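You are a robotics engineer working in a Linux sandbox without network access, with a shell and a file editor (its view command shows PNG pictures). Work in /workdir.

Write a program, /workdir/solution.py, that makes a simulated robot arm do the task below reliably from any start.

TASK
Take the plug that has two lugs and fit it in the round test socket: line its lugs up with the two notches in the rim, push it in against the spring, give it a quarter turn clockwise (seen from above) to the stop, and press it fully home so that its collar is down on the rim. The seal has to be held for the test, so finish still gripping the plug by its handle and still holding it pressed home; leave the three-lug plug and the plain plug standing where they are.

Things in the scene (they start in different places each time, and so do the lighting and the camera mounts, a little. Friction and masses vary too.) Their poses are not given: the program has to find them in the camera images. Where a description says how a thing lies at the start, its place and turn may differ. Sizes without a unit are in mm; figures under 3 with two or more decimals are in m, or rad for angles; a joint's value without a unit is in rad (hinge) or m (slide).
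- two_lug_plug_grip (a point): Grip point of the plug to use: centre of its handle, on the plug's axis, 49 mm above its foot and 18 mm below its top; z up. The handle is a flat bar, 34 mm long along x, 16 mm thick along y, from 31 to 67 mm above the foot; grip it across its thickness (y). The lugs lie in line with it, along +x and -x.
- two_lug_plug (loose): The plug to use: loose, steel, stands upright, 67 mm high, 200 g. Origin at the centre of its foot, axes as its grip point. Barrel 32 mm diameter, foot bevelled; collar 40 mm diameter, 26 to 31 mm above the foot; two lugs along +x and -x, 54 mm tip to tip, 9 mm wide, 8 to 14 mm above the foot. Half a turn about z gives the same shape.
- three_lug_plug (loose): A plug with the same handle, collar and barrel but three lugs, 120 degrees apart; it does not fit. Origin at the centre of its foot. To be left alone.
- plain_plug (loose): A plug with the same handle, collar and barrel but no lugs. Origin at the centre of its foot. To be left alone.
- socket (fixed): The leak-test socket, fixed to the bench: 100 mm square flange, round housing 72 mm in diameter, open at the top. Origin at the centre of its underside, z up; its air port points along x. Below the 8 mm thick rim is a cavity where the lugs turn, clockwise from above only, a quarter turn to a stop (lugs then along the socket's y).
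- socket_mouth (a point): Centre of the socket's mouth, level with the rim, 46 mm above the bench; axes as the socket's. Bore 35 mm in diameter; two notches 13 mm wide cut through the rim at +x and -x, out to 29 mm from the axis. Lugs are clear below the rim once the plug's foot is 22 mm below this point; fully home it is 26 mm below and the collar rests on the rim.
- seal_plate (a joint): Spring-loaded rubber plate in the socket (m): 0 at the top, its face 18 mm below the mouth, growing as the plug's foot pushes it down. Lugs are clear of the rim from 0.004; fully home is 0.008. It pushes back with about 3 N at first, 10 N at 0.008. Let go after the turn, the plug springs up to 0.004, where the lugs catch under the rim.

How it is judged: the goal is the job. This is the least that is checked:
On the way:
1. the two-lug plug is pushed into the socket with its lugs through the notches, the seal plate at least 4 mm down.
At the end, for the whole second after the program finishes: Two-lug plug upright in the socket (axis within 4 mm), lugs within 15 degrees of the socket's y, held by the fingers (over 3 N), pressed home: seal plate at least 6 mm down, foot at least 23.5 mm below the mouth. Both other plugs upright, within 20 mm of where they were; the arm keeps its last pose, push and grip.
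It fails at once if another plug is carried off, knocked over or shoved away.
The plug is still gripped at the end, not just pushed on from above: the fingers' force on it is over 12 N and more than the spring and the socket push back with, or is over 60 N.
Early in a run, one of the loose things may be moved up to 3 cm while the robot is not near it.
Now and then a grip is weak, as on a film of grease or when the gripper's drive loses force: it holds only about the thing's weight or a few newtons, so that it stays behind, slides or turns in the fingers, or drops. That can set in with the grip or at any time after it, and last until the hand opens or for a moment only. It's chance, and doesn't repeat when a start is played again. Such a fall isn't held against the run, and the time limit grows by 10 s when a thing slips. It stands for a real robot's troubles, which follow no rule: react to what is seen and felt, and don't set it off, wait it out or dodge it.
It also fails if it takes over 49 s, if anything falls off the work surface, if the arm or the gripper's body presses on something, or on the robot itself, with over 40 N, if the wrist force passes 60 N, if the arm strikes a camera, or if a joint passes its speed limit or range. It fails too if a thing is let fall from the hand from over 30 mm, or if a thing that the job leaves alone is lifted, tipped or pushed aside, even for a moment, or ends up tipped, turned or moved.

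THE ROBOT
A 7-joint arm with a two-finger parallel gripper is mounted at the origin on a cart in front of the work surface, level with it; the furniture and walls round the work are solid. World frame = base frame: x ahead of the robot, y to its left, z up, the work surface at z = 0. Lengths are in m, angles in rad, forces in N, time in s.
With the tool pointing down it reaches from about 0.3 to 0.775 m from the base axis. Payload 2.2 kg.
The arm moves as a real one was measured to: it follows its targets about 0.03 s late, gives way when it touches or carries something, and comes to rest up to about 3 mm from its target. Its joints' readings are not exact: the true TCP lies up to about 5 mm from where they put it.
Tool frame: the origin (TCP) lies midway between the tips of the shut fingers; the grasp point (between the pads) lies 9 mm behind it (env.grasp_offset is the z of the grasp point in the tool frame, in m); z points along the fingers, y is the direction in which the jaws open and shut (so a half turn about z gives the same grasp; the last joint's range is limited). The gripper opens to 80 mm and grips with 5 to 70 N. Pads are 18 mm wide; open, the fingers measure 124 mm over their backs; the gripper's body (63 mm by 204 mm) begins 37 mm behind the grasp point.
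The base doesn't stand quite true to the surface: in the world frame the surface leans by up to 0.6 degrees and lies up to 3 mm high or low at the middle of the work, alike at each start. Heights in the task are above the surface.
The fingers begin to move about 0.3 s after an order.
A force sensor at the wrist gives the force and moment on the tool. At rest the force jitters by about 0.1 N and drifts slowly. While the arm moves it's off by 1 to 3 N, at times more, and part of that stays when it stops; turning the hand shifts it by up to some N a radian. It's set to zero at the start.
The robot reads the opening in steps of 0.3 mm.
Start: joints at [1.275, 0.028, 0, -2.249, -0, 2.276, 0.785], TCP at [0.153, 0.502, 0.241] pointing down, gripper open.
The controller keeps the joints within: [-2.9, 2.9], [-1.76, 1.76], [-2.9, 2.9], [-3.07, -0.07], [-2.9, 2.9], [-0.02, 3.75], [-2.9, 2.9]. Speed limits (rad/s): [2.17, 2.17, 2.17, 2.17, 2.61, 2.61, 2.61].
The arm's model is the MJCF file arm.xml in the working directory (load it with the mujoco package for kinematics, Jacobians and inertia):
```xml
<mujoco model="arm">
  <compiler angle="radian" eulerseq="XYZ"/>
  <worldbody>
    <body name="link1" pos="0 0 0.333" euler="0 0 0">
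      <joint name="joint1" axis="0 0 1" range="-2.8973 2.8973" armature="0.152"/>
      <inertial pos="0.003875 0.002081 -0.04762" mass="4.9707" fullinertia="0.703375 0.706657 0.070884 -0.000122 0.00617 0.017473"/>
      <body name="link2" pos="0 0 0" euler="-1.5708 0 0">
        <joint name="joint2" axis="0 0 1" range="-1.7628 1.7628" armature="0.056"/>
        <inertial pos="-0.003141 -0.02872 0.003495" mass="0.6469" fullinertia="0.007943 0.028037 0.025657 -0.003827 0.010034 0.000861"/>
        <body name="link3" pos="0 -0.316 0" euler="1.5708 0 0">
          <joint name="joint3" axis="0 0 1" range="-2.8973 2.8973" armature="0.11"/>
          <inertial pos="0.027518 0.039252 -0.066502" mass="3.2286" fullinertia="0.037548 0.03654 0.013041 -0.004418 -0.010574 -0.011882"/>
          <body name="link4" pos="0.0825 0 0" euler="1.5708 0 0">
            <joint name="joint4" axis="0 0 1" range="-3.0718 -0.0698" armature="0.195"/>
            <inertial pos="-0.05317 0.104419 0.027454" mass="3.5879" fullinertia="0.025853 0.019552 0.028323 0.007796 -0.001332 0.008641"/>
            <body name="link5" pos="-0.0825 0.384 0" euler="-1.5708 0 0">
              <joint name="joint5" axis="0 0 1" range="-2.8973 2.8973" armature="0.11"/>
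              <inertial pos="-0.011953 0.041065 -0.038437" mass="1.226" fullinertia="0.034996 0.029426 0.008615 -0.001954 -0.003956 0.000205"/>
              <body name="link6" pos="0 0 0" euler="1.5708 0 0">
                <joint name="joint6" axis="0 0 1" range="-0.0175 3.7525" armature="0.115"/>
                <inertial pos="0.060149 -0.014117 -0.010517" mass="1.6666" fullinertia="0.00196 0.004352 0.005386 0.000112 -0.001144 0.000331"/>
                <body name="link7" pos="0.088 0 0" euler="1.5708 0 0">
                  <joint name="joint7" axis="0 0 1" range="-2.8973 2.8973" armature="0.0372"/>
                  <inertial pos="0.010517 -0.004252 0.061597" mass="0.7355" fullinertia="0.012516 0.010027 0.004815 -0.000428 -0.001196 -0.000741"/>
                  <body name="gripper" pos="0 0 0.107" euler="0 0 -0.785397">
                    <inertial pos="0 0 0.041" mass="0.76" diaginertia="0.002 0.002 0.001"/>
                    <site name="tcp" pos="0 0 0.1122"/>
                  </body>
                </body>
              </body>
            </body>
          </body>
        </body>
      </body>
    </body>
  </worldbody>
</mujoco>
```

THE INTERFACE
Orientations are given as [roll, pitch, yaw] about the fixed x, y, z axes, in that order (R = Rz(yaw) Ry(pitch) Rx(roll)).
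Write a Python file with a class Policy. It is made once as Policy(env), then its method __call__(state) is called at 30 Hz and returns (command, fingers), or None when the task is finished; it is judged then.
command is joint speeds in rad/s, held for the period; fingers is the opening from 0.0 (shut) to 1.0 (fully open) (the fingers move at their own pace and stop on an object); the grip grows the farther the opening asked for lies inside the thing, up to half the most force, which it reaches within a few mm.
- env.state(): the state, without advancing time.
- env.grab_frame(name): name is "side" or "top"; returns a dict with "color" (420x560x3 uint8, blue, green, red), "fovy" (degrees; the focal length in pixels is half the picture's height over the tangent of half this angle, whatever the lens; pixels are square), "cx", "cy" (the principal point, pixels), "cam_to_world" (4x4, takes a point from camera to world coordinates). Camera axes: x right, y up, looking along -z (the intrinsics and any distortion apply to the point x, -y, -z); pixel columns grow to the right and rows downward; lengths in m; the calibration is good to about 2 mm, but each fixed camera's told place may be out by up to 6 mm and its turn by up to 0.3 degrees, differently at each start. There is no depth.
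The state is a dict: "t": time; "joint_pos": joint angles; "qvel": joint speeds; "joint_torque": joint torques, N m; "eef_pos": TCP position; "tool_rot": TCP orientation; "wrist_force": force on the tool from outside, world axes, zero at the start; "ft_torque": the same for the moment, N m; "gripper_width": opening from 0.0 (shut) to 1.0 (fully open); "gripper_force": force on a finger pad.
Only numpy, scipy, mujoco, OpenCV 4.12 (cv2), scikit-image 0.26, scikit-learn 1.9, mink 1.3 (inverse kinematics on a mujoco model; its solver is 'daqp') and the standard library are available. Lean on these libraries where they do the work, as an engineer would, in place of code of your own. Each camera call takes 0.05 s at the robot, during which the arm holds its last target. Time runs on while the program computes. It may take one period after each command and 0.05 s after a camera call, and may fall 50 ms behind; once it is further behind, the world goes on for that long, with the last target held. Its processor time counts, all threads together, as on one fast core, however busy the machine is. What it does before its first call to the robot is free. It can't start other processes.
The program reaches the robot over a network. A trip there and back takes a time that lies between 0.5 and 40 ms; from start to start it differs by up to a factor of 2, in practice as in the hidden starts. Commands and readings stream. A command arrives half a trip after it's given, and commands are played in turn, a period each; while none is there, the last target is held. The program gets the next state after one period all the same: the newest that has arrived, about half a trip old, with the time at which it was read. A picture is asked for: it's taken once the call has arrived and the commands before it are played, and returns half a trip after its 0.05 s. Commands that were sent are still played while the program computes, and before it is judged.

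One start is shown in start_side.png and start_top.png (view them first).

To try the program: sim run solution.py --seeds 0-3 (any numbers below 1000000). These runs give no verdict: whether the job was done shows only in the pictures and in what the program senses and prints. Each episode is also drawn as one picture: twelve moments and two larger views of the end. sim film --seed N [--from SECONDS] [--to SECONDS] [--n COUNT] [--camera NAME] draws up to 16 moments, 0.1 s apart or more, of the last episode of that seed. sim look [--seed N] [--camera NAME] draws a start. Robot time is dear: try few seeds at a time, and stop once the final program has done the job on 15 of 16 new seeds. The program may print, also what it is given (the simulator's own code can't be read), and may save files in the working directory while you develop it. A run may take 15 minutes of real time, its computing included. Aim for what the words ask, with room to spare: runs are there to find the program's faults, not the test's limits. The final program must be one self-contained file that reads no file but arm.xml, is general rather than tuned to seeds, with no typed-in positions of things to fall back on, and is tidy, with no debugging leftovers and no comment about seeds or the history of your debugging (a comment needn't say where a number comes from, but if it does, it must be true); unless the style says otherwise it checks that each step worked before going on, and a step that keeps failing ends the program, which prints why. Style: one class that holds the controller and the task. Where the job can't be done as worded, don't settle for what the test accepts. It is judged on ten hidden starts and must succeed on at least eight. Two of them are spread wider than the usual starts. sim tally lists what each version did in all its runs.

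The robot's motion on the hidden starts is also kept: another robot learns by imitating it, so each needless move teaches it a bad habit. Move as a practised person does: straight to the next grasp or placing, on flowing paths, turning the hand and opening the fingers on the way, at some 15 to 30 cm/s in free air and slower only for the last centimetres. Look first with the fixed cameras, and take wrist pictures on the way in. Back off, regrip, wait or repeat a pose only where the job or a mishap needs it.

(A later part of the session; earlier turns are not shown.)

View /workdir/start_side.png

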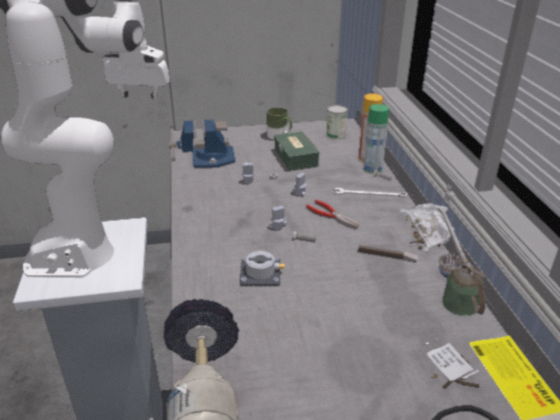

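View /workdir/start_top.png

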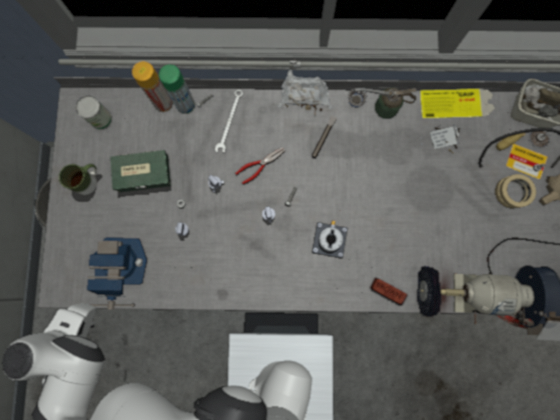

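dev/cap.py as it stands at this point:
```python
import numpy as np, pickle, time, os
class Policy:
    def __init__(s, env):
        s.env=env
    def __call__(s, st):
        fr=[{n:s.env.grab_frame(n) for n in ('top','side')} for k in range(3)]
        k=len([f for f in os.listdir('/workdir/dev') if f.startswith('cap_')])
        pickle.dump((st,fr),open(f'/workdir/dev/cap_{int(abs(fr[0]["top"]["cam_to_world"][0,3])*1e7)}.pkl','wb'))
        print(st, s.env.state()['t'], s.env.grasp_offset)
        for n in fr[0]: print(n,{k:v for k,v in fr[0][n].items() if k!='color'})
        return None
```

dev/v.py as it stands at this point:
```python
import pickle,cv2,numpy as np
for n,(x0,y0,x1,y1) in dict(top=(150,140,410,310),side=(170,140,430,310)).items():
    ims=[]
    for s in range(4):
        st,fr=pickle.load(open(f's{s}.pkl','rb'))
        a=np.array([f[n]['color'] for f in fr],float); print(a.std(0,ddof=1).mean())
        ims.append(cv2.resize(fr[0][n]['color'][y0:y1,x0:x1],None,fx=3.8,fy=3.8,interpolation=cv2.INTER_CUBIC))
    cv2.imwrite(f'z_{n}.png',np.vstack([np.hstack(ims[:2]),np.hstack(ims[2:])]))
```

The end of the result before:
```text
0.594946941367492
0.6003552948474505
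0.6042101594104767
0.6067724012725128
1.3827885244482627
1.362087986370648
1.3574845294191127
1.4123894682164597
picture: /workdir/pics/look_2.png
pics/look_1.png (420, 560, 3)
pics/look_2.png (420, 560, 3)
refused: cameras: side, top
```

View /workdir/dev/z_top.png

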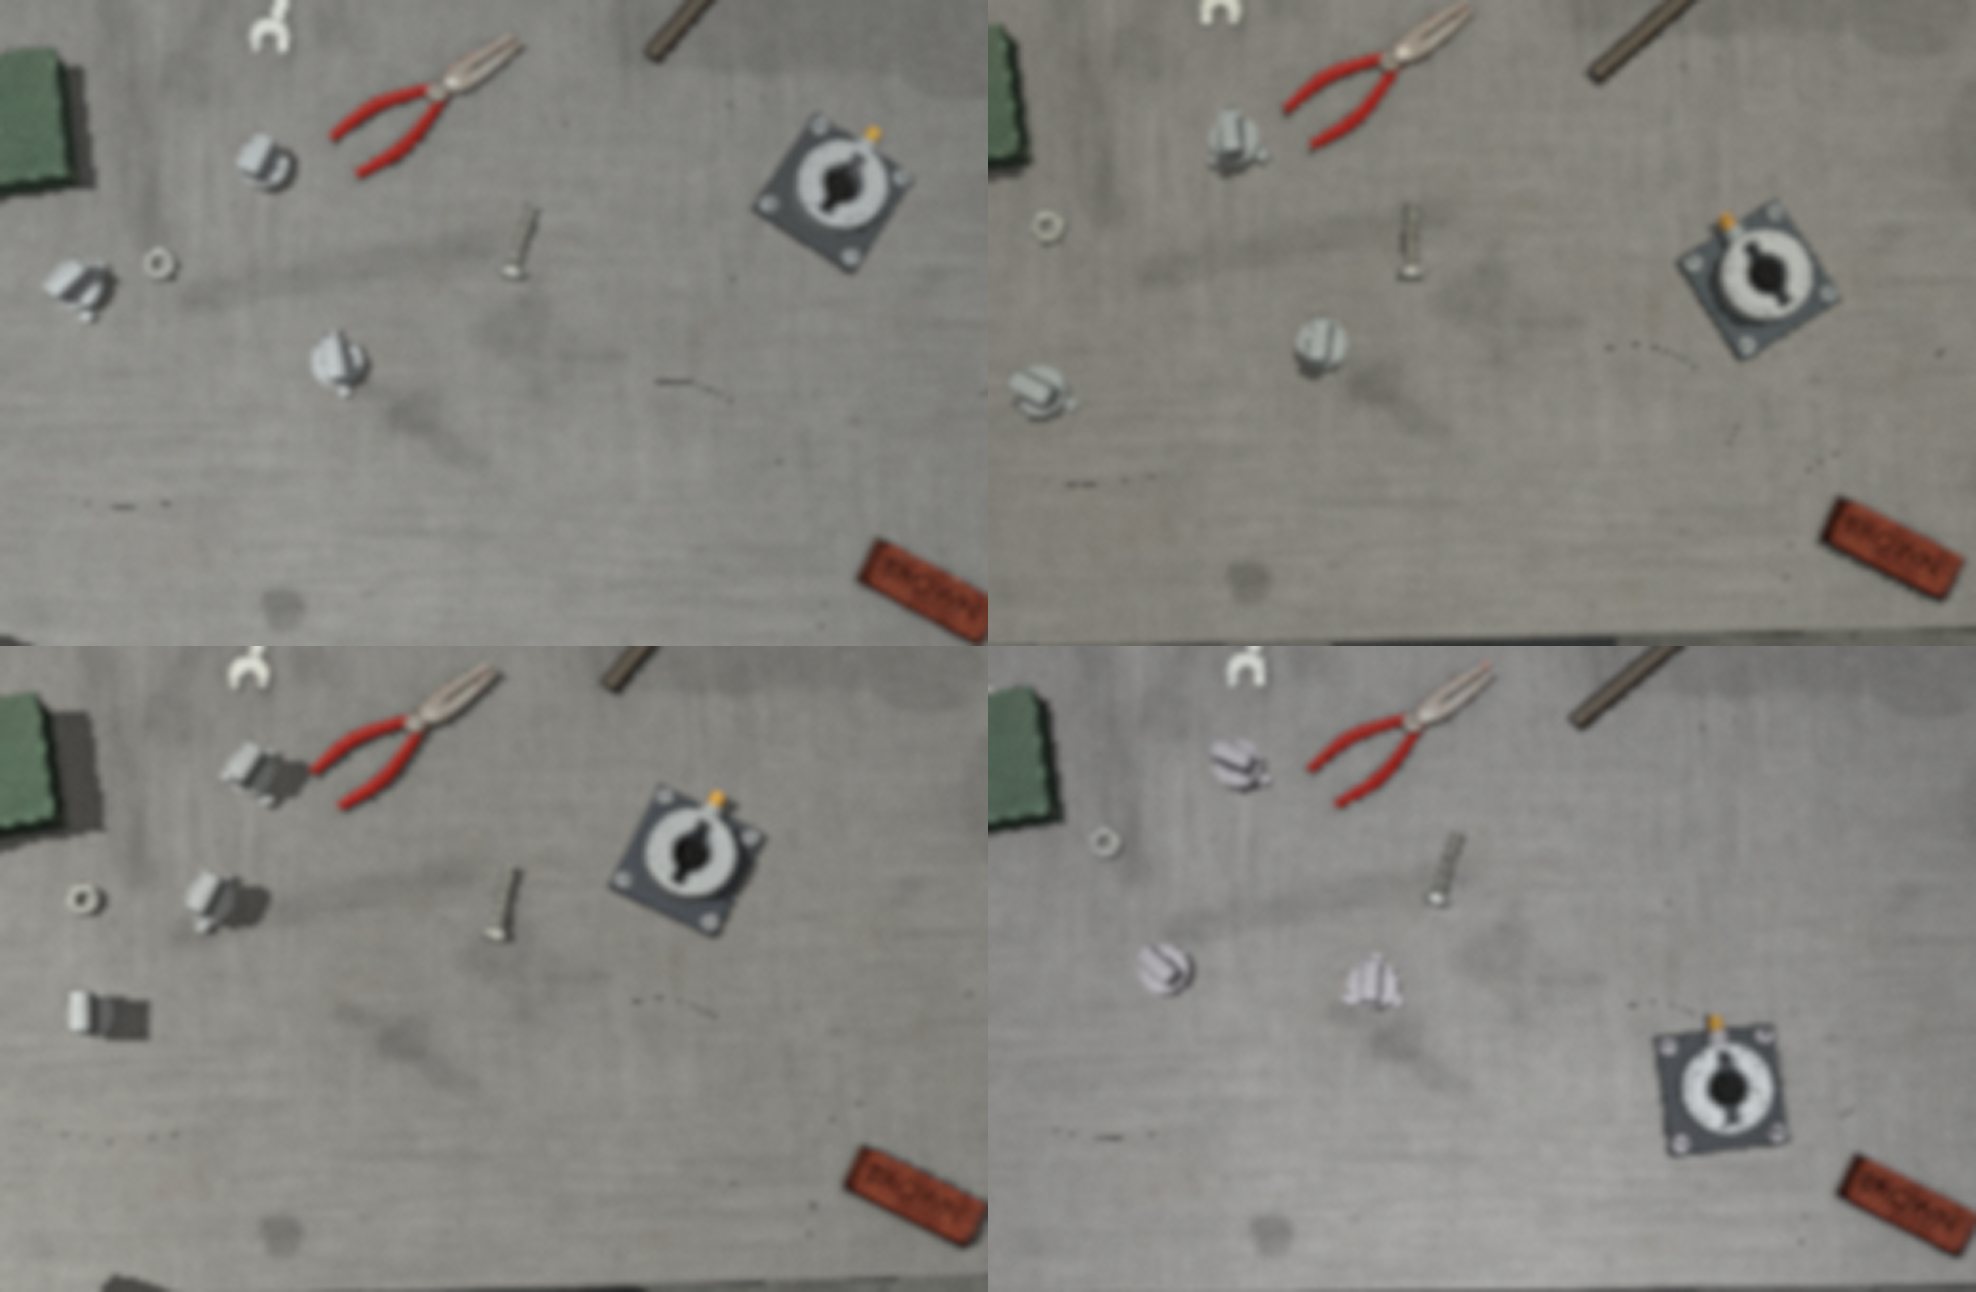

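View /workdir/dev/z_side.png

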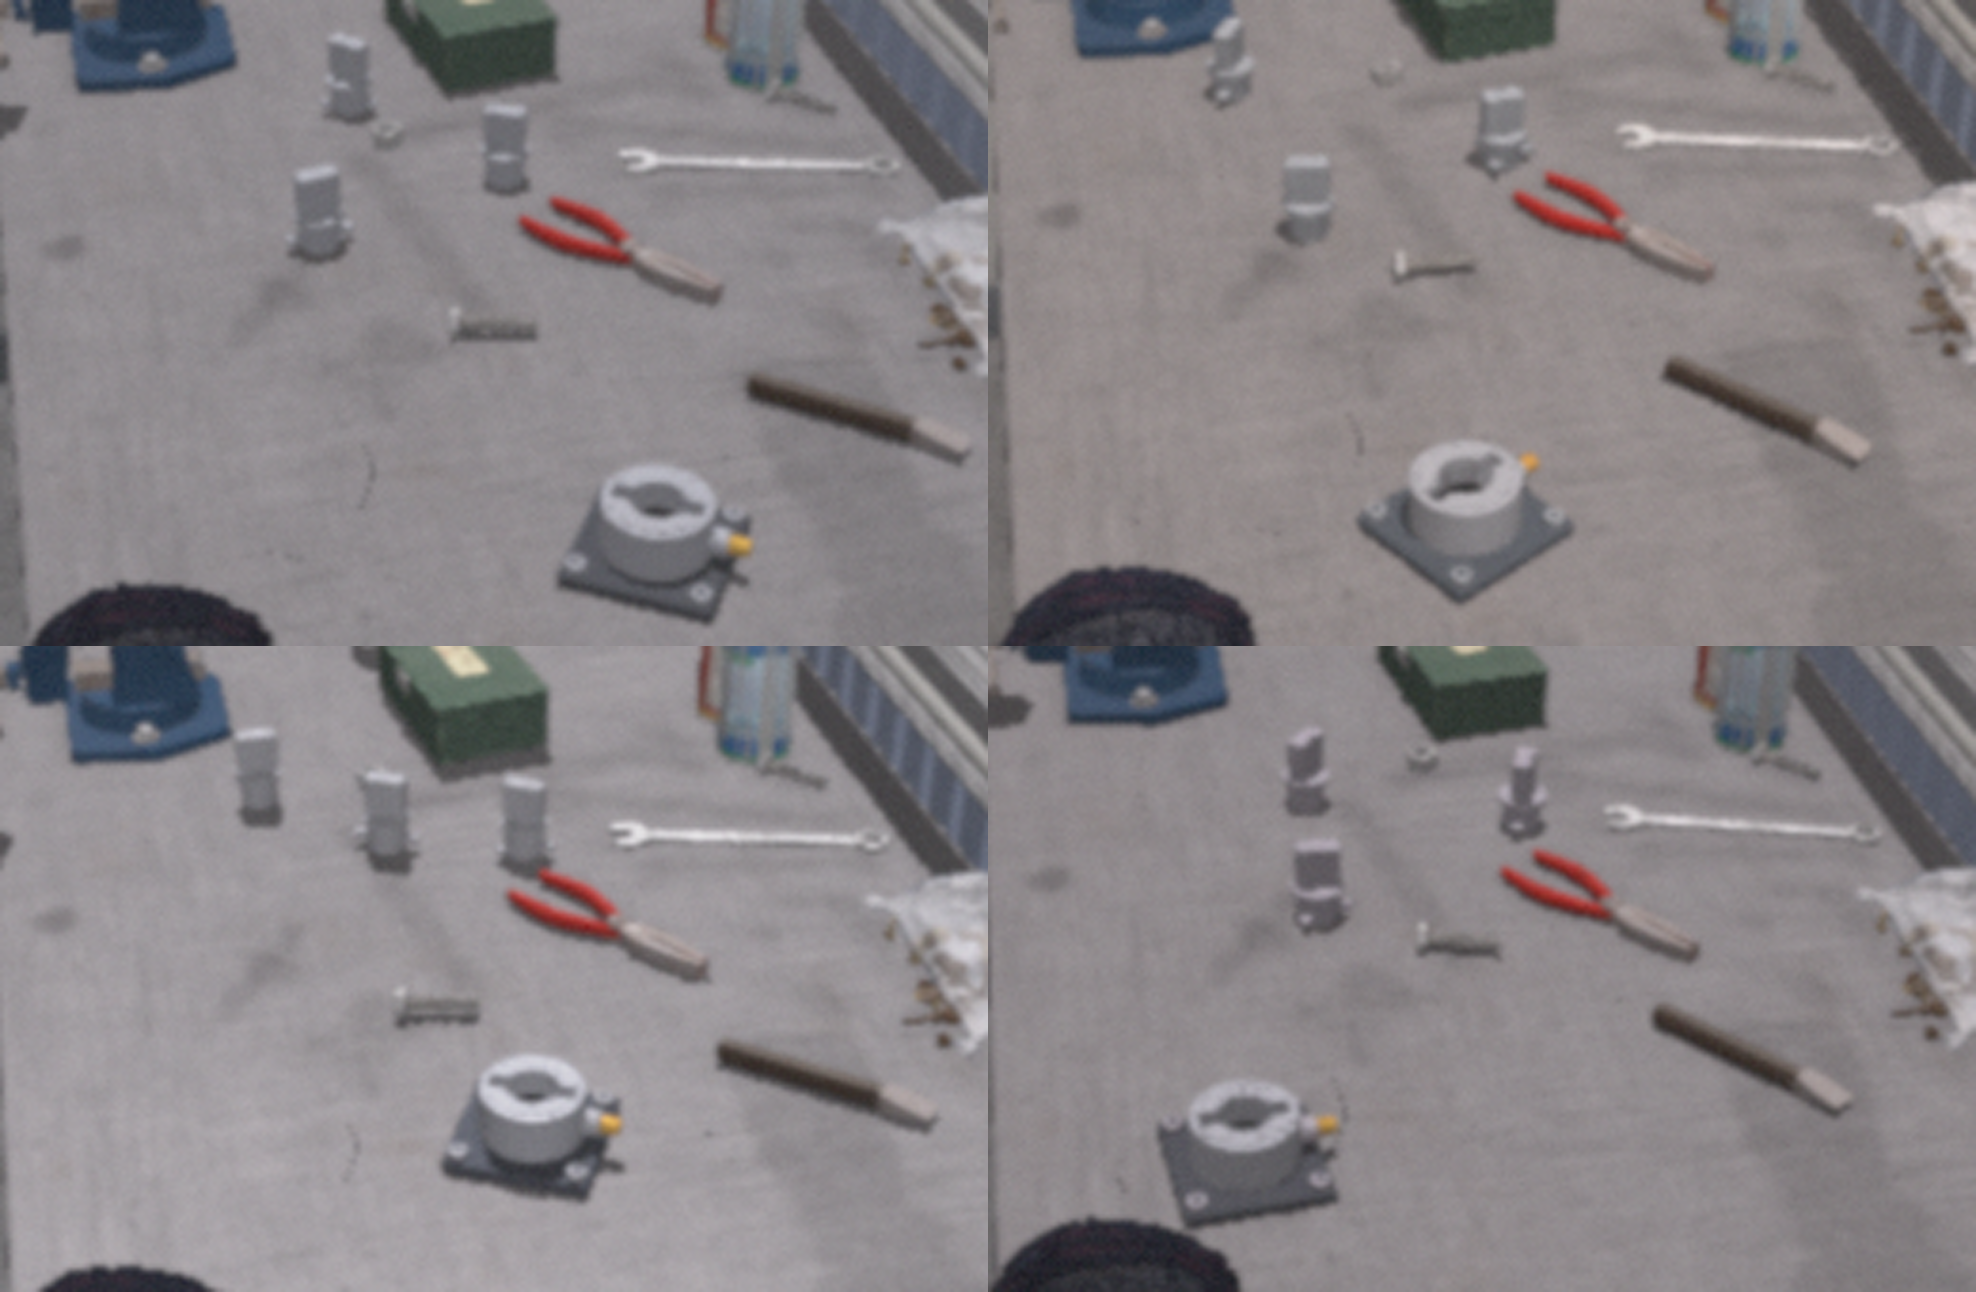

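```bash
cd /workdir; cat > dev/cap.py <<'E'
import numpy as np, pickle
class Policy:
    def __init__(s, env):
        s.env=env
    def __call__(s, st):
        fr=[{n:s.env.grab_frame(n) for n in ('top','side')} for k in range(2)]
        pickle.dump((st,fr),open(f'/workdir/dev/cap.pkl','wb'))
        return None
E
for s in $(seq 4 19); do sim run dev/cap.py --seeds $s | head -1; mv dev/cap.pkl dev/s$s.pkl; done
cd dev; cat > v.py <<'E'
import pickle,cv2,numpy as np
for n,(x0,y0,x1,y1) in dict(top=(140,140,400,310),side=(170,130,430,310)).items():
    ims=[]
    for s in range(4,20):
        st,fr=pickle.load(open(f's{s}.pkl','rb'))
        ims.append(cv2.resize(fr[0][n]['color'][y0:y1,x0:x1],None,fx=1.9,fy=1.9,interpolation=cv2.INTER_CUBIC))
    cv2.imwrite(f'z_{n}.png',np.vstack([np.hstack(ims[i:i+4]) for i in range(0,16,4)]))
rows=[]
for n,L in dict(top=[(0,239,235),(0,171,215),(2,206,207),(3,251,229),(0,370,190)],side=[(0,254,196),(0,262,161),(2,272,185),(3,257,203),(0,343,282)]).items():
    r=[]
    for s,x,y in L:
        st,fr=pickle.load(open(f's{s}.pkl','rb')); h=28 if x>330 else 18
        r.append(cv2.convertScaleAbs(cv2.resize(fr[0][n]['color'][y-h:y+h,x-h:x+h],(396,396),interpolation=cv2.INTER_NEAREST),alpha=1.3))
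    rows.append(np.hstack(r))
cv2.imwrite('z.png',np.vstack(rows))
E
python v.py
```

View /workdir/dev/z_top.png

View /workdir/dev/z.png

```text
seed 4: ran (1.5 s)
seed 5: ran (1.5 s)
seed 6: ran (1.5 s)
seed 7: ran (1.5 s)
seed 8: ran (1.5 s)
seed 9: ran (1.5 s)
seed 10: ran (1.5 s)
seed 11: ran (1.5 s)
seed 12: ran (1.5 s)
seed 13: ran (1.5 s)
seed 14: ran (1.5 s)
seed 15: ran (1.5 s)
seed 16: ran (1.5 s)
seed 17: ran (1.5 s)
seed 18: ran (1.5 s)
seed 19: ran (1.5 s)
```

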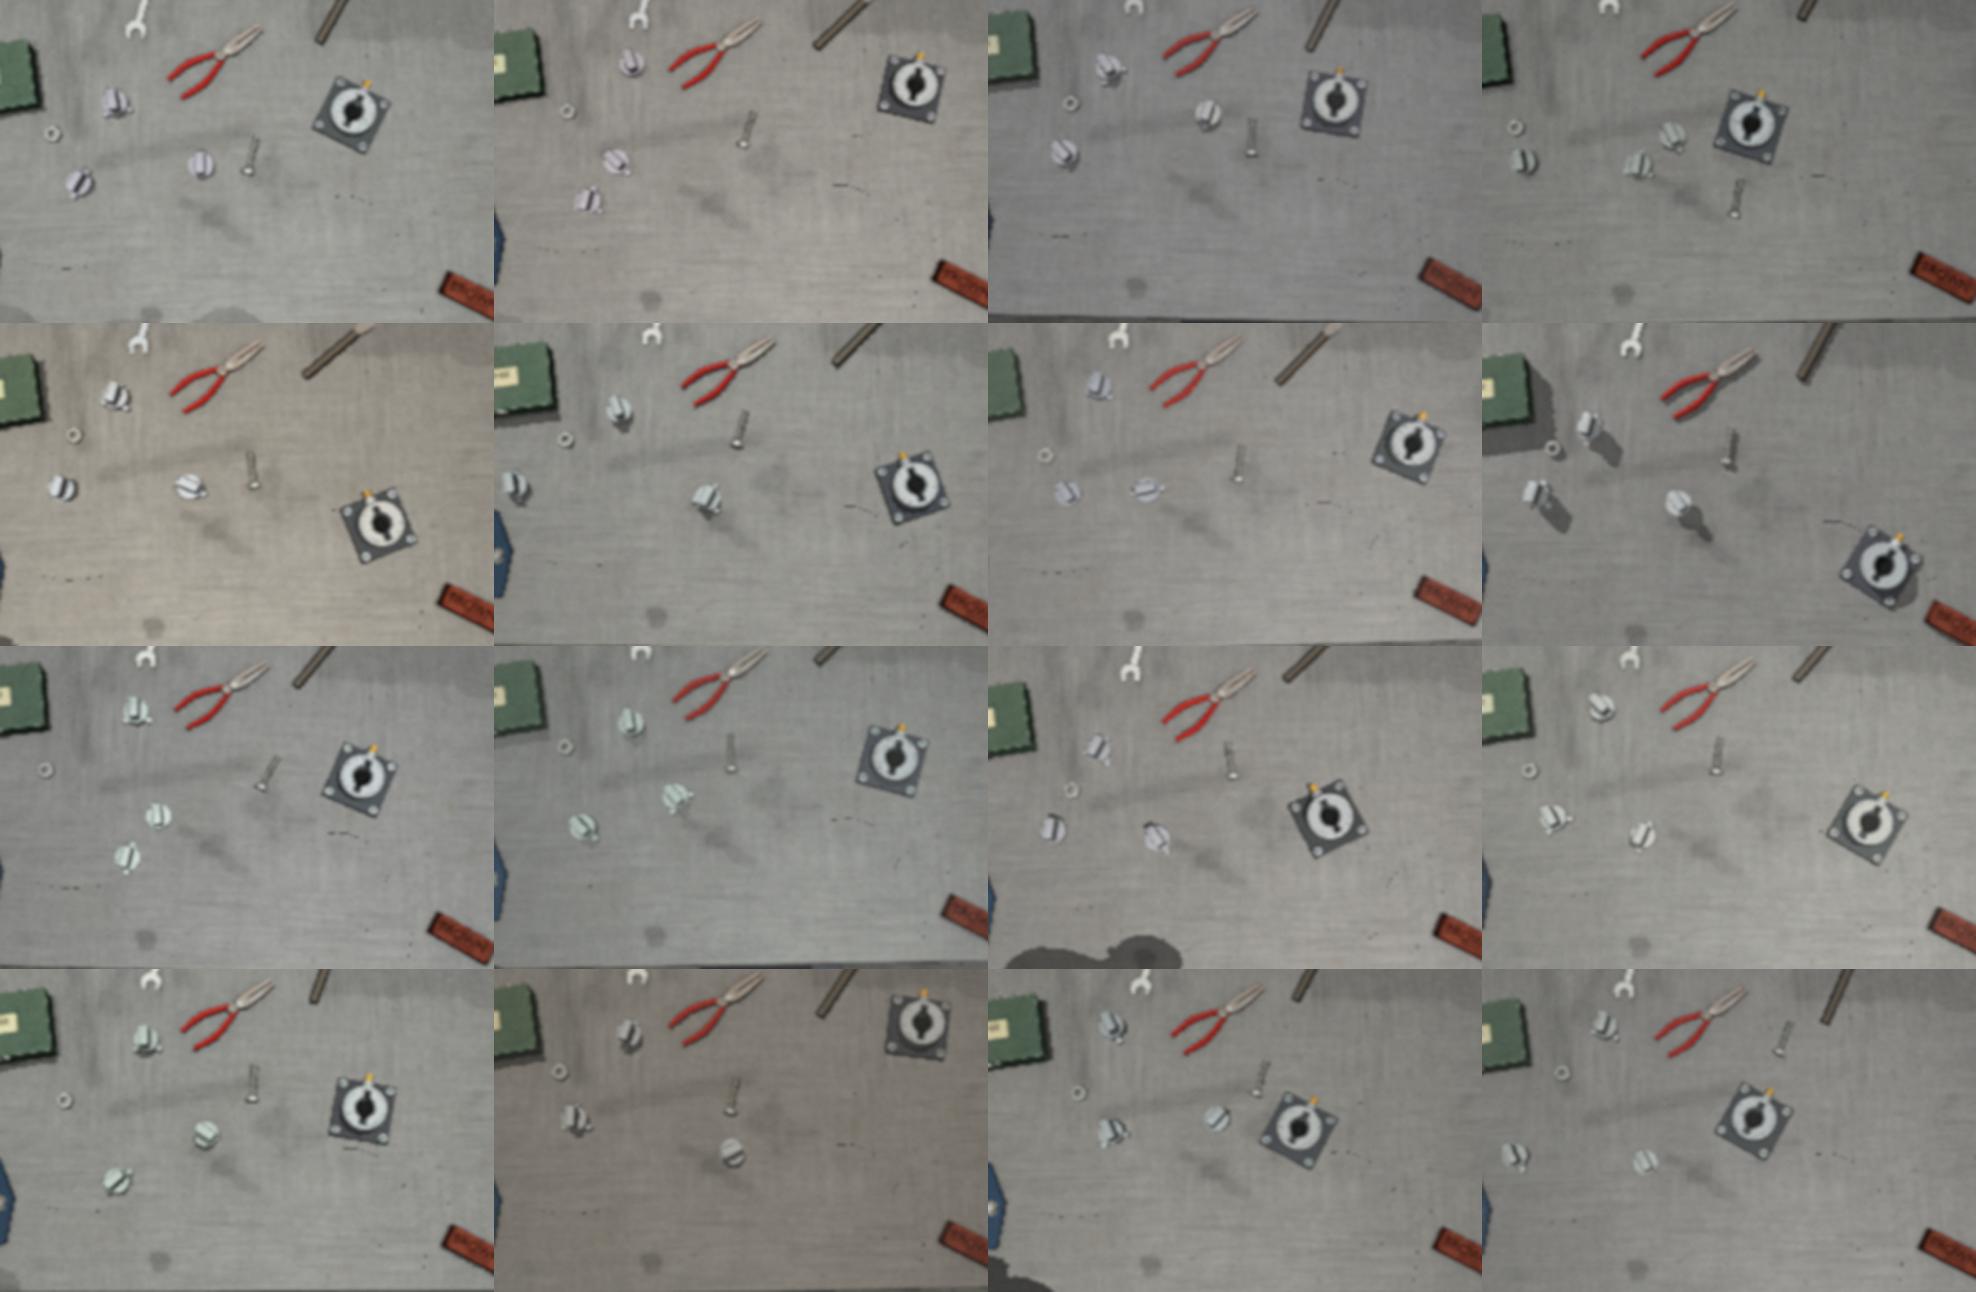

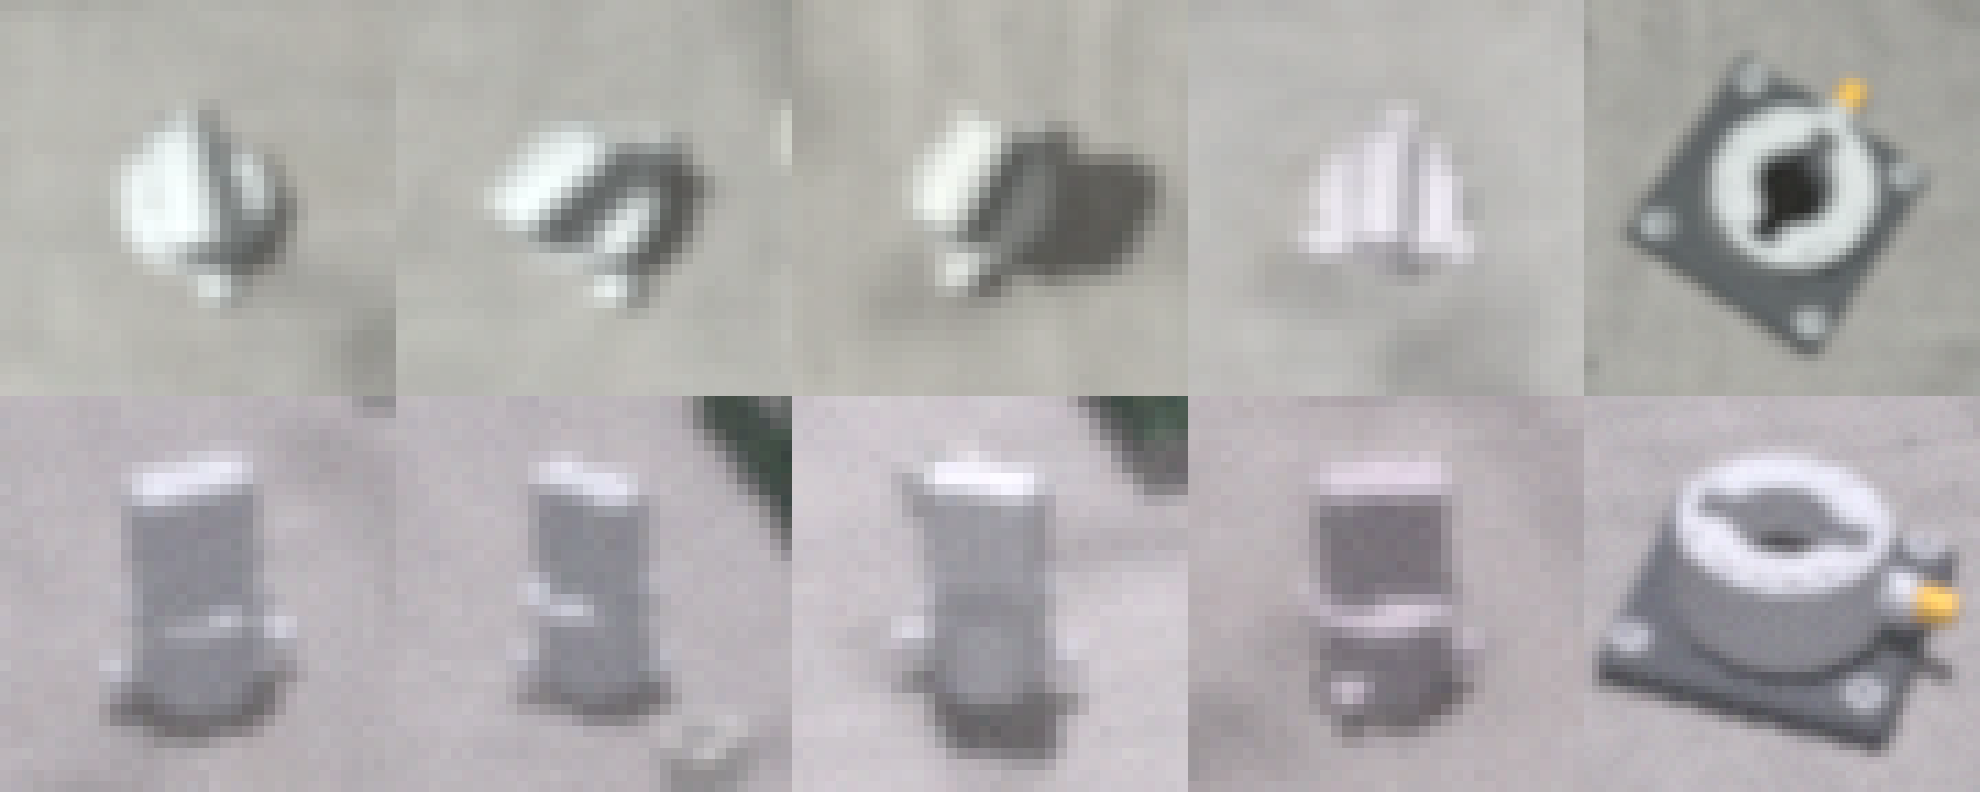

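```bash
cd /workdir/dev; cat > t.py <<'E'
import mujoco,numpy as np,time
print(mujoco.__version__, mujoco.mj_multiRay.__doc__)
m=mujoco.MjModel.from_xml_string('''<mujoco><worldbody><geom type="plane" size="0 0 1"/><body mocap="true"><geom type="cylinder" size=".016 .013" pos="0 0 .013"/><geom type="cylinder" size=".02 .0025" pos="0 0 .0285"/><geom type="box" size=".017 .008 .018" pos="0 0 .049"/><geom type="box" size=".027 .0045 .003" pos="0 0 .011"/></body></worldbody></mujoco>''')
d=mujoco.MjData(m);mujoco.mj_forward(m,d)
o=np.array([.1,.2,1.4]);g=np.mgrid[-.05:.05:100j,-.05:.05:100j].reshape(2,-1).T
v=np.c_[g,np.zeros(len(g))]-o;v/=np.linalg.norm(v,axis=1)[:,None];n=len(v)
gid=np.zeros(n,np.int32);dist=np.zeros(n);nr=np.zeros(3*n);v=v.ravel()
t=time.time()
for i in range(20): mujoco.mj_multiRay(m,d,o,v,None,1,-1,gid,dist,nr,n,10.)
print((time.time()-t)/20,np.bincount(gid+1))
E
python t.py
```

```text
3.10.0 mj_multiRay(m: mujoco._structs.MjModel, d: mujoco._structs.MjData, pnt: typing.Annotated[numpy.typing.NDArray[numpy.float64], "[3, 1]"], vec: typing.Annotated[numpy.typing.NDArray[numpy.float64], "[m, 1]"], geomgroup: typing.Annotated[numpy.typing.NDArray[numpy.uint8], "[6, 1]"] | None, flg_static: bool, bodyexclude: typing.SupportsInt | typing.SupportsIndex, geomid: typing.Annotated[numpy.typing.NDArray[numpy.int32], "[m, 1]", "flags.writeable"], dist: typing.Annotated[numpy.typing.NDArray[numpy.float64], "[m, 1]", "flags.writeable"], normal: typing.Annotated[numpy.typing.NDArray[numpy.float64], "[m, 1]", "flags.writeable"] | None, nray: typing.SupportsInt | typing.SupportsIndex, cutoff: typing.SupportsFloat | typing.SupportsIndex) -> None

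Intersect multiple rays emanating from a single point, compute normals if given. Similar semantics to mj_ray, but vec, normal and dist are arrays. Geoms further than cutoff are ignored.

0.0013142228126525879 [   0 8523    0  525  819  133]
```

```bash
cd /workdir/dev; cat > vis.py <<'E'
from types import SimpleNamespace
import cv2
import mujoco
import numpy as np
from scipy.spatial.transform import Rotation
from skimage.feature import peak_local_max
cv2.setNumThreads(1)
UP=np.array([0,0,1.])
PLUG_HEIGHT=.067; RIM_HEIGHT=.046
BLUR={'top':.8,'side':.7}
SUBPIXELS = np.array([[-3, -1], [1, -3], [3, 1], [-1, 3]]) / 8

def spin(yaw):
    c, s = np.cos(yaw), np.sin(yaw)
    return np.array([[c, -s, 0], [s, c, 0], [0, 0, 1]])

def disc(radius, z0, z1, x=0, y=0):
    return dict(type=mujoco.mjtGeom.mjGEOM_CYLINDER, size=np.array([radius, (z1 - z0) / 2, 0]) / 1e3,
                pos=np.array([x, y, (z0 + z1) / 2]) / 1e3)

def bar(x0, x1, y0, y1, z0, z1, degrees=0):
    lo, hi, yaw = np.array([x0, y0, z0]) / 1e3, np.array([x1, y1, z1]) / 1e3, np.radians(degrees)
    return dict(type=mujoco.mjtGeom.mjGEOM_BOX, size=(hi - lo) / 2, pos=spin(yaw) @ (lo + hi) / 2,
                quat=[np.cos(yaw / 2), 0, 0, np.sin(yaw / 2)])

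def make_shape(*materials):
    spec = mujoco.MjSpec()
    spec.worldbody.add_geom(type=mujoco.mjtGeom.mjGEOM_PLANE, size=[0, 0, 1])
    for geoms in materials:
        body = spec.worldbody.add_body(mocap=True)
        for geom in geoms:
            body.add_geom(**geom)
    model = spec.compile()
    return SimpleNamespace(model=model, data=mujoco.MjData(model))

def plug_geoms(lugs):
    return [disc(14.5,0,2), disc(16, 2, 26), disc(20, 26, 31), bar(-17, 17, -8, 8, 31, 67)] + [bar(0, 27, -4.5, 4.5, 8, 14, a) for a in lugs]

def socket_shape(fl=8,bx=38,br=7,bh=4,pz=22,pr=7,p1=48,p2=60,seal=28):
    housing = [bar(17.5 if abs(np.sin(np.radians(a))) > 0.5 else 29, 35.9, -4.75, 4.75, fl, 46, a) for a in np.arange(7.5, 360, 15)]
    housing += [bar(15.5, 31, y, y + 10, fl, 46, a) for y in (6.5, -16.5) for a in (0, 180)]
    fittings = [disc(br, fl, fl+bh, x, y) for x in (-bx, bx) for y in (-bx, bx)]
    return make_shape(housing, [bar(-50, 50, -50, 50, 0, fl)], fittings, [disc(17, 8, seal)], [disc(30,8,20)],[bar(35,p1,-pr,pr,pz-pr,pz+pr)],[bar(p1,p2,-5,5,pz-5,pz+5)])

def make_view(name, frame):
    image = frame["color"].astype(np.float32)
    pose = np.asarray(frame["cam_to_world"])
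    focal = image.shape[0] / 2 / np.tan(np.radians(frame["fovy"]) / 2)
    lens = np.array([[focal, 0, frame["cx"]], [0, focal, frame["cy"]], [0, 0, 1]])
    return SimpleNamespace(image=image, eye=pose[:3, 3].copy(), matrix=lens @ np.diag([1, -1, -1]) @ pose[:3, :3].T, blur=BLUR[name])

def project(view, points):
    p = (points - view.eye) @ view.matrix.T
    return p[..., :2] / p[..., 2:]

def slide(view, point, z):
    return view.eye + (point - view.eye) * (z - view.eye[2]) / (point[2] - view.eye[2])

def make_window(view, centre, radius):
    middle = project(view, centre)
    half = np.linalg.norm(project(view, centre + [radius, 0, 0]) - middle)
    lo = np.maximum(np.round(middle - half), 0).astype(int)
    hi = np.minimum(np.round(middle + half) + 1, view.image.shape[1::-1]).astype(int)
    v, u = np.mgrid[lo[1]:hi[1], lo[0]:hi[0]]
    pixels = np.c_[u.ravel(), v.ravel()]
    samples = (SUBPIXELS[:, None] + pixels).reshape(-1, 2)
    rays = np.c_[samples, np.ones(len(samples))] @ np.linalg.inv(view.matrix).T
    a, b = ((pixels - middle) / half).T
    return SimpleNamespace(view=view, size=u.shape, rays=rays / np.linalg.norm(rays, axis=1, keepdims=True),
                           colours=view.image[v, u].reshape(-1, 3), ramps=np.c_[a, b,a*a,a*b,b*b].astype(np.float32), weight=np.ones((u.size, 1), np.float32))

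def cast(shape, origin, rays, normals=None):
    geom, distance = np.empty(len(rays), np.int32), np.empty(len(rays))
    mujoco.mj_multiRay(shape.model, shape.data, origin, rays.ravel(), None, True, -1, geom, distance, normals, len(rays), 100.0)
    return geom, distance

def render(shape, position, rotation, lamp, window):
    shape.data.mocap_pos[:] = position
    quat=np.empty(4); mujoco.mju_mat2Quat(quat, rotation.ravel())
    shape.data.mocap_quat[:] = quat
    mujoco.mj_kinematics(shape.model, shape.data)
    normals = np.empty(window.rays.size)
    geom, distance = cast(shape, window.view.eye, window.rays, normals)
    normals = normals.reshape(-1, 3)
    beams = window.rays * distance[:, None] + (window.view.eye - lamp)
    length = np.sqrt(np.einsum("ij,ij->i", beams, beams))
    beams /= length[:, None]
    direct = (cast(shape, lamp, beams)[1] > length - 3e-4) * np.maximum(-np.einsum("ij,ij->i", beams, normals), 0)
    material = shape.model.geom_bodyid[geom]
    count = shape.model.nbody
    layers = np.zeros((len(geom), 2 * count + 3), np.float32)
    rows = np.arange(len(geom))
    layers[rows, material] = 1
    layers[rows, count + material] = direct
    main = material == 1
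    layers[main, -3:] = normals[main]
    layers = layers.reshape(len(SUBPIXELS), *window.size, -1).mean(axis=0)
    layers = cv2.GaussianBlur(layers, (5, 5), window.view.blur).reshape(len(window.colours), -1)
    return np.hstack([layers, layers[:, :1] * window.ramps])

def misfit(layers, window):
    a = (layers * window.weight).astype(float)
    shades = np.linalg.solve(a.T @ a + 1e-3 * np.eye(a.shape[1]), a.T @ (window.colours * window.weight))
    return layers @ shades - window.colours

NOISE=6.
def score(layers, window):
    for _ in range(2):
        error = misfit(layers, window)
        spread = 1 + (error ** 2).mean(axis=1, keepdims=True) / NOISE ** 2
        window.weight = spread ** -0.5
    return np.log(spread).sum()

def fit(draw, windows, x, steps, rounds=5):
    """steps: per window per-parameter finite steps, zero if unused"""
    x = np.array(x, float); steps=np.array(steps,float); scale=steps.max(axis=0)
    best = (np.inf, x)
    for turn in range(rounds + 1):
        layers = [draw(x, i) for i in range(len(windows))]
        cost = sum(map(score, layers, windows))
        if cost < best[0]: best = (cost, x)
        if turn == rounds: break
        hessian, gradient = 1e-0*np.eye(len(x)), np.zeros(len(x))
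        sign = (-1) ** turn
        for i, window in enumerate(windows):
            error = (misfit(layers[i], window) * window.weight).ravel()
            jacobian = np.zeros((len(x), error.size))
            for k in np.flatnonzero(steps[i]):
                moved = x + sign * scale * (np.arange(len(x)) == k)
                jacobian[k] = sign * ((misfit(draw(moved, i), window) * window.weight).ravel() - error)
            hessian += jacobian @ jacobian.T
            gradient += jacobian @ error
        x = x - scale * np.clip(1.3*np.linalg.solve(hessian, gradient), -3, 3)
    return best

CELL=.002
def plan_view(view, z, corner, size):
    grid = np.array([[0, CELL, corner[0]], [CELL, 0, corner[1]], [0, 0, z]]); grid[:, 2] -= view.eye
    grey = np.log(view.image.mean(axis=2) + 10)
    return cv2.warpPerspective(grey, view.matrix @ grid, size[::-1], flags=cv2.INTER_LINEAR | cv2.WARP_INVERSE_MAP, borderMode=cv2.BORDER_REPLICATE)

CORNER=np.array([.2,-.56]); SIZE=(310,560)
def stencil(radius, yaw):
    n=round(radius/CELL)
    x, y = np.mgrid[-n:n + 1, -n:n + 1] * CELL*1e3
    return np.abs(x * np.cos(yaw) + y * np.sin(yaw)), np.abs(y * np.cos(yaw) - x * np.sin(yaw))

def spot_socket(view):
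    plan = plan_view(view, RIM_HEIGHT, CORNER, SIZE)
    r = np.hypot(*stencil(.04, 0))
    template = np.select([r < 17.5, r < 36], [-1.0, 0.5], -0.2).astype(np.float32)
    match = cv2.matchTemplate(plan, template, cv2.TM_CCOEFF_NORMED)
    i, j = np.unravel_index(match.argmax(), match.shape)
    patch = plan[i:i + len(r), j:j + len(r)]
    def notch(yaw):
        x, y = stencil(.04, yaw)
        return patch[(r > 19) & (x < 29) & (y < 6.5)].mean()
    yaw = min(np.radians(np.arange(-90, 90, 4)), key=notch)
    return np.r_[CORNER + (np.array([i, j]) + len(r) // 2) * CELL, yaw], match.max()
E
cat > t1.py <<'E'
from vis import *
import pickle,time
S=socket_shape();rows=[];out={}
for s in range(20):
    st,fr=pickle.load(open(f's{s}.pkl','rb'))
    V=[make_view(n,fr[0][n]) for n in('top','side')]
    t=time.process_time()
    p,m=spot_socket(V[0]);t1=time.process_time()
    W=[make_window(v,np.r_[p[:2],.02],.07) for v in V]
    c=np.r_[p[:2],0]
    draw=lambda x,i:render(S,np.r_[x[2*i:2*i+2],0],spin(x[4]),c+2*np.r_[x[5:7],1],W[i])
    a=.0015
    cost,x=fit(draw,W,np.r_[p[:2],p,0,0],[[a,a,0,0,.04,.08,.08],[0,0,a,a,.04,.08,.08]],8)
    print(s,m.round(2),(x[:2]*1e3).round(1),((x[2:4]-x[:2])*1e3).round(1),np.degrees([p[2],x[4]]).round(1),x[5:].round(2),int(cost),round(t1-t,2),round(time.process_time()-t1,2))
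    out[s]=x
    if s in(0,1,2,3,11):
        r=[]
        for i,w in enumerate(W):
            e=misfit(draw(x,i),w)
            r+=[cv2.resize(np.clip(k,0,255).reshape(*w.size,3).astype(np.uint8),(300,300),interpolation=0) for k in(w.colours,w.colours+e,128+3*e)]
        rows.append(np.hstack(r))
cv2.imwrite('z.png',np.vstack(rows));pickle.dump(out,open('sock.pkl','wb'))
E
OPENBLAS_NUM_THREADS=1 python t1.py
```

View /workdir/dev/z.png

```text
0 0.8 [ 615.2 -265.4] [-6.1 -0.6] [-34.  -33.4] [0.02 0.1 ] 2102 0.02 0.88
1 0.8 [ 501.8 -227.9] [ 0.3 -2.8] [30.  30.7] [ 0.04 -0.14] 4332 0.01 0.97
2 0.79 [ 575.9 -159.5] [-2.3  5.9] [-30.  -28.1] [0.02 0.4 ] 2380 0.01 0.9
3 0.82 [ 382.3 -191.3] [ 2.7 -1.9] [2.  5.5] [-0.05 -0.05] 3167 0.01 0.81
4 0.8 [ 580.9 -147.6] [ 3.6 -5.2] [-30.  -29.1] [0.03 0.03] 1924 0.01 0.85
5 0.78 [ 613.5 -257.5] [0.6 2.3] [-14.  -14.5] [-0.05 -0.16] 2512 0.01 0.88
6 0.8 [ 581.9 -138.4] [4.  5.7] [-10.   -8.7] [ 0.08 -0.02] 1814 0.01 0.66
7 0.82 [538.6 -24.5] [-5.8  0.5] [-18.  -18.6] [ 0.03 -0.  ] 3144 0.01 0.67
8 0.81 [ 424.  -189.4] [ 2.5 -7.5] [18.  19.6] [-0.02  0.05] 2487 0.01 0.63
9 0.79 [ 493.1 -233.1] [-9.2 -1.1] [18.  19.1] [-0.05 -0.06] 3266 0.01 0.63
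10 0.8 [ 543.9 -278.8] [-1.   5.4] [-26.  -24.3] [-0.1  -0.12] 2094 0.01 0.66
11 0.8 [ 373.7 -208.9] [6.8 3.9] [-30.  -32.3] [0.25 0.26] 4865 0.01 0.69
12 0.8 [ 544.1 -159.4] [-5.7 -2.9] [-22.  -22.1] [-0.02 -0.11] 2654 0.01 0.57
13 0.81 [ 551.6 -206.4] [-6.5 -0.2] [-18.  -16.5] [ 0.04 -0.03] 2176 0.01 0.6
14 0.82 [ 484.9 -110.1] [-0.4 -8.9] [26.  25.4] [0.02 0.24] 3134 0.01 0.59
15 0.8 [ 461.5 -181.1] [-0.8 -5. ] [-30.  -31.3] [-0.05 -0.12] 2414 0.01 0.6
16 0.79 [ 514.1 -157.1] [ 4.1 -0.8] [-14.  -10.4] [ 0.07 -0.07] 2309 0.01 0.62
17 0.8 [ 640.3 -255.9] [ 1.1 -9.6] [-10.   -9.2] [0.14 0.05] 2543 0.01 0.65
18 0.82 [491.8 -54.7] [-3.1  2.3] [-30.  -28.9] [-0.07  0.02] 2579 0.01 0.62
19 0.83 [514.   -4.7] [-2.4 -8.1] [-30.  -30.1] [0.04 0.06] 1994 0.01 0.53
```

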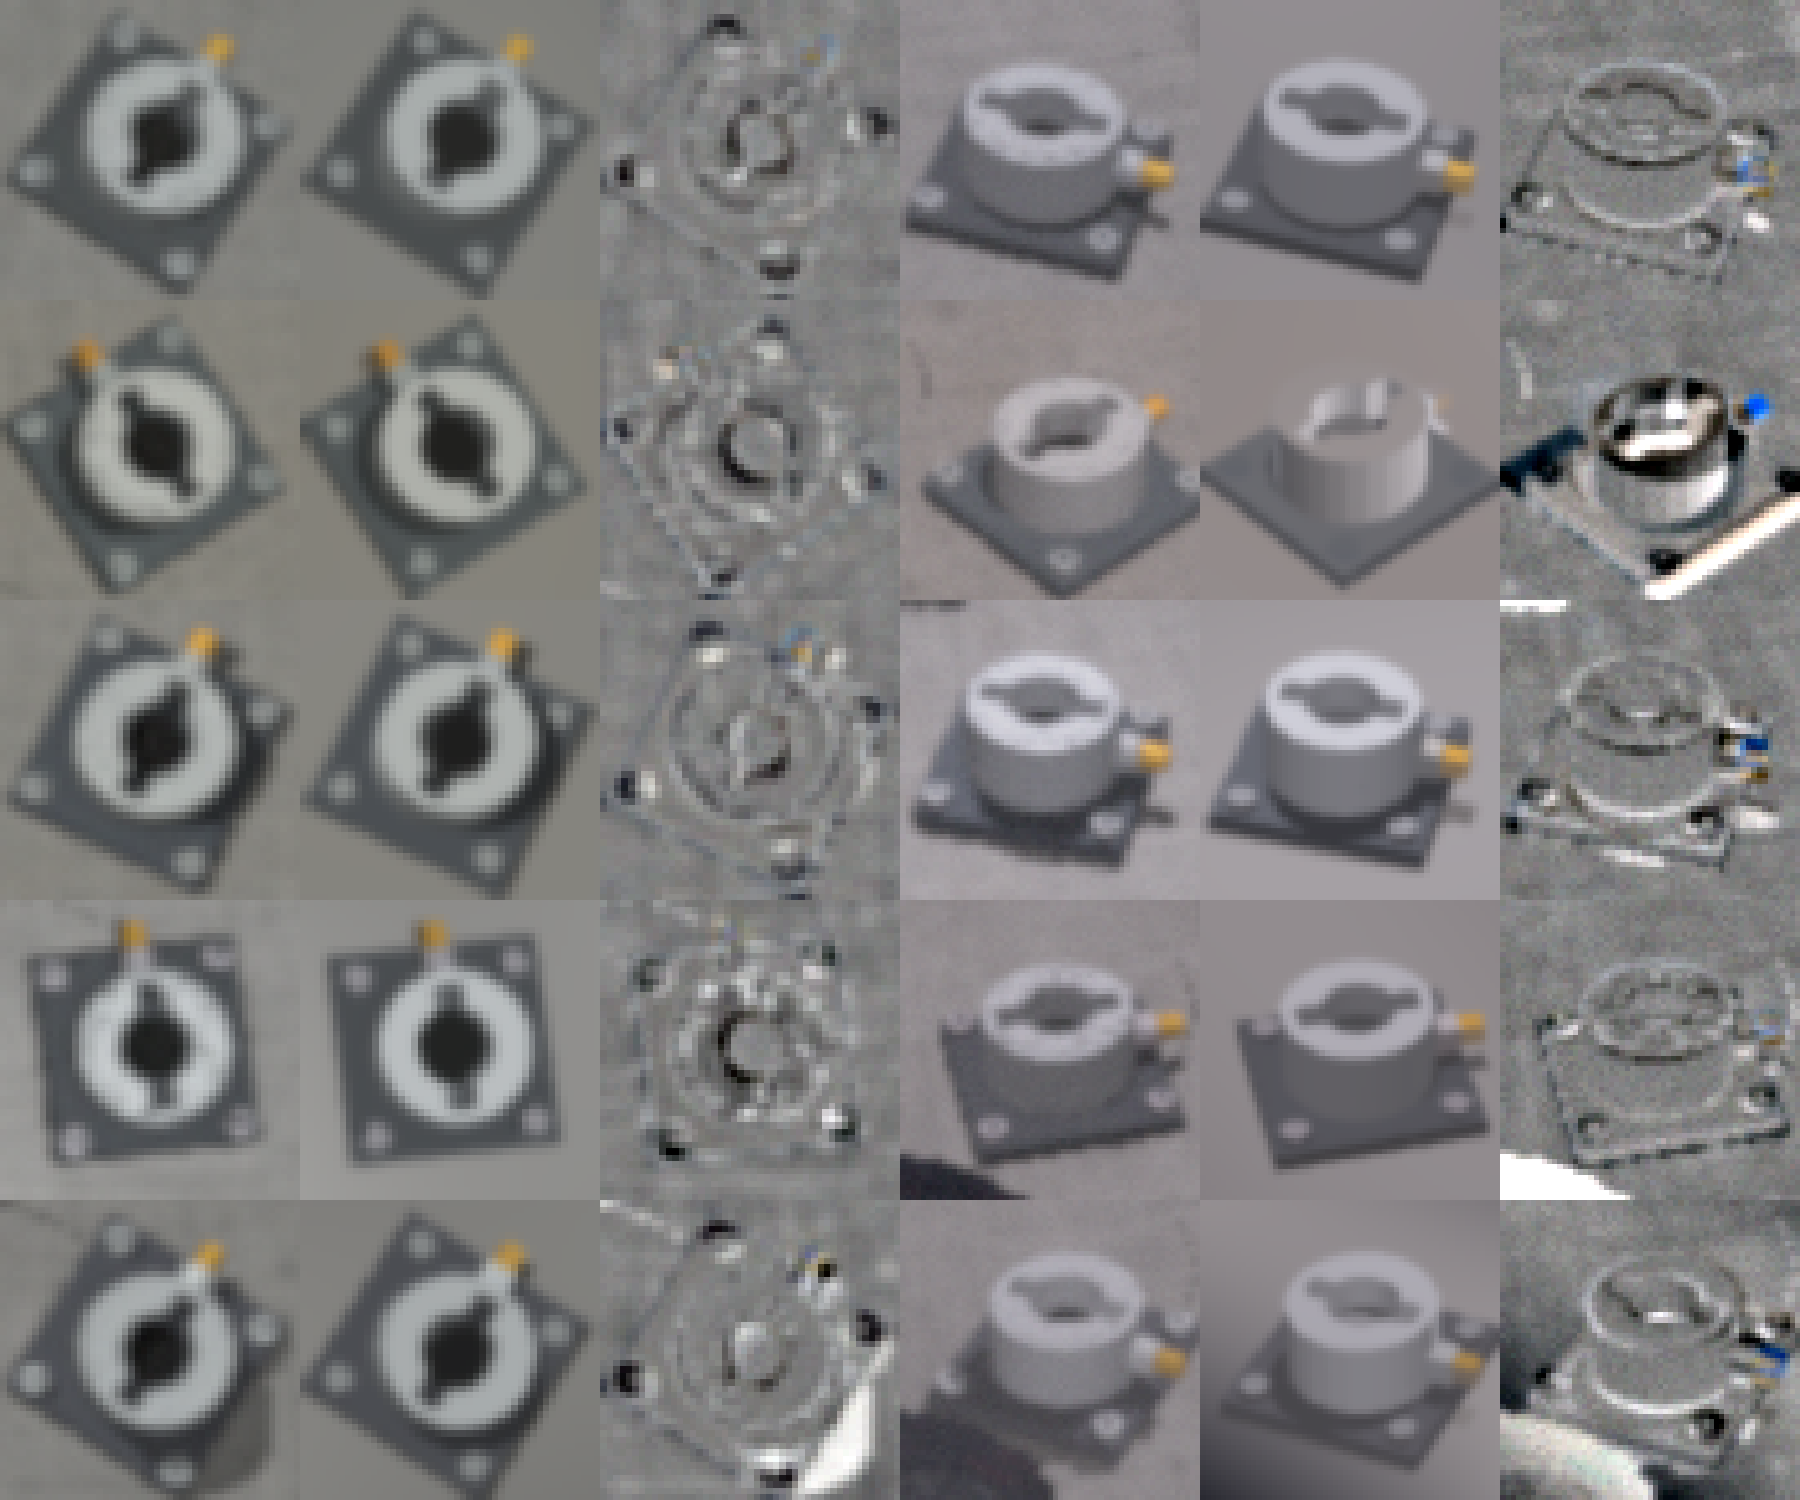

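```bash
cd /workdir/dev; cat > t2.py <<'E'
from vis import *
import pickle,time
X=pickle.load(open('sock.pkl','rb'))
D=dict(fl=9,bx=39,br=7,bh=3,pz=22,pr=7,p1=48,p2=60,seal=28,bt=.8,bs=.7)
data=[]
for s in (0,2,4,6,10,13,16,19):
    st,fr=pickle.load(open(f's{s}.pkl','rb'))
    V=[make_view(n,fr[0][n]) for n in('top','side')]
    data.append([X[s],[make_window(v,np.r_[X[s][:2],.02],.07) for v in V]])
def cost(D,refit=0):
    S=socket_shape(**{k:v for k,v in D.items() if k not in('bt','bs')});T=0
    for d in data:
        x,W=d;c=np.r_[x[:2],0];W[0].view.blur=D['bt'];W[1].view.blur=D['bs']
        draw=lambda x,i:render(S,np.r_[x[2*i:2*i+2],0],spin(x[4]),c+2*np.r_[x[5:7],1],W[i])
        a=.001
        cc,d[0]=fit(draw,W,x,[[a,a,0,0,.04,.08,.08],[0,0,a,a,.04,.08,.08]],refit);T+=cc
    return T
for it in range(5):
    cost(D,3);c0=cost(D)
    for k in D:
        for sg in(1,-1):
            while 1:
                E=dict(D);E[k]+=sg*(.05 if k in('bt','bs') else .5)
                c=cost(E) if E[k]>0 else 1e9
                if c<c0-3:c0,D=c,E
                else:break
    print(c0,D)
E
OPENBLAS_NUM_THREADS=1 python t2.py
```

```text
14055.695629757955 {'fl': 10.5, 'bx': 40.0, 'br': 8.0, 'bh': 4.5, 'pz': 22.5, 'pr': 6.5, 'p1': 47.0, 'p2': 60, 'seal': 26.5, 'bt': 0.8, 'bs': 0.8500000000000001}
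13637.536798371126 {'fl': 10.5, 'bx': 40.0, 'br': 7.5, 'bh': 5.0, 'pz': 22.5, 'pr': 6.5, 'p1': 47.0, 'p2': 60, 'seal': 26.5, 'bt': 0.8, 'bs': 0.8500000000000001}
13594.07175525976 {'fl': 10.0, 'bx': 40.0, 'br': 7.5, 'bh': 5.5, 'pz': 22.5, 'pr': 6.5, 'p1': 47.0, 'p2': 60, 'seal': 26.5, 'bt': 0.8, 'bs': 0.8500000000000001}
13585.76866638792 {'fl': 10.0, 'bx': 40.0, 'br': 7.5, 'bh': 5.5, 'pz': 22.5, 'pr': 6.5, 'p1': 47.0, 'p2': 60, 'seal': 26.5, 'bt': 0.8, 'bs': 0.8500000000000001}
13585.758900766572 {'fl': 10.0, 'bx': 40.0, 'br': 7.5, 'bh': 5.5, 'pz': 22.5, 'pr': 6.5, 'p1': 47.0, 'p2': 60, 'seal': 26.5, 'bt': 0.8, 'bs': 0.8500000000000001}
```

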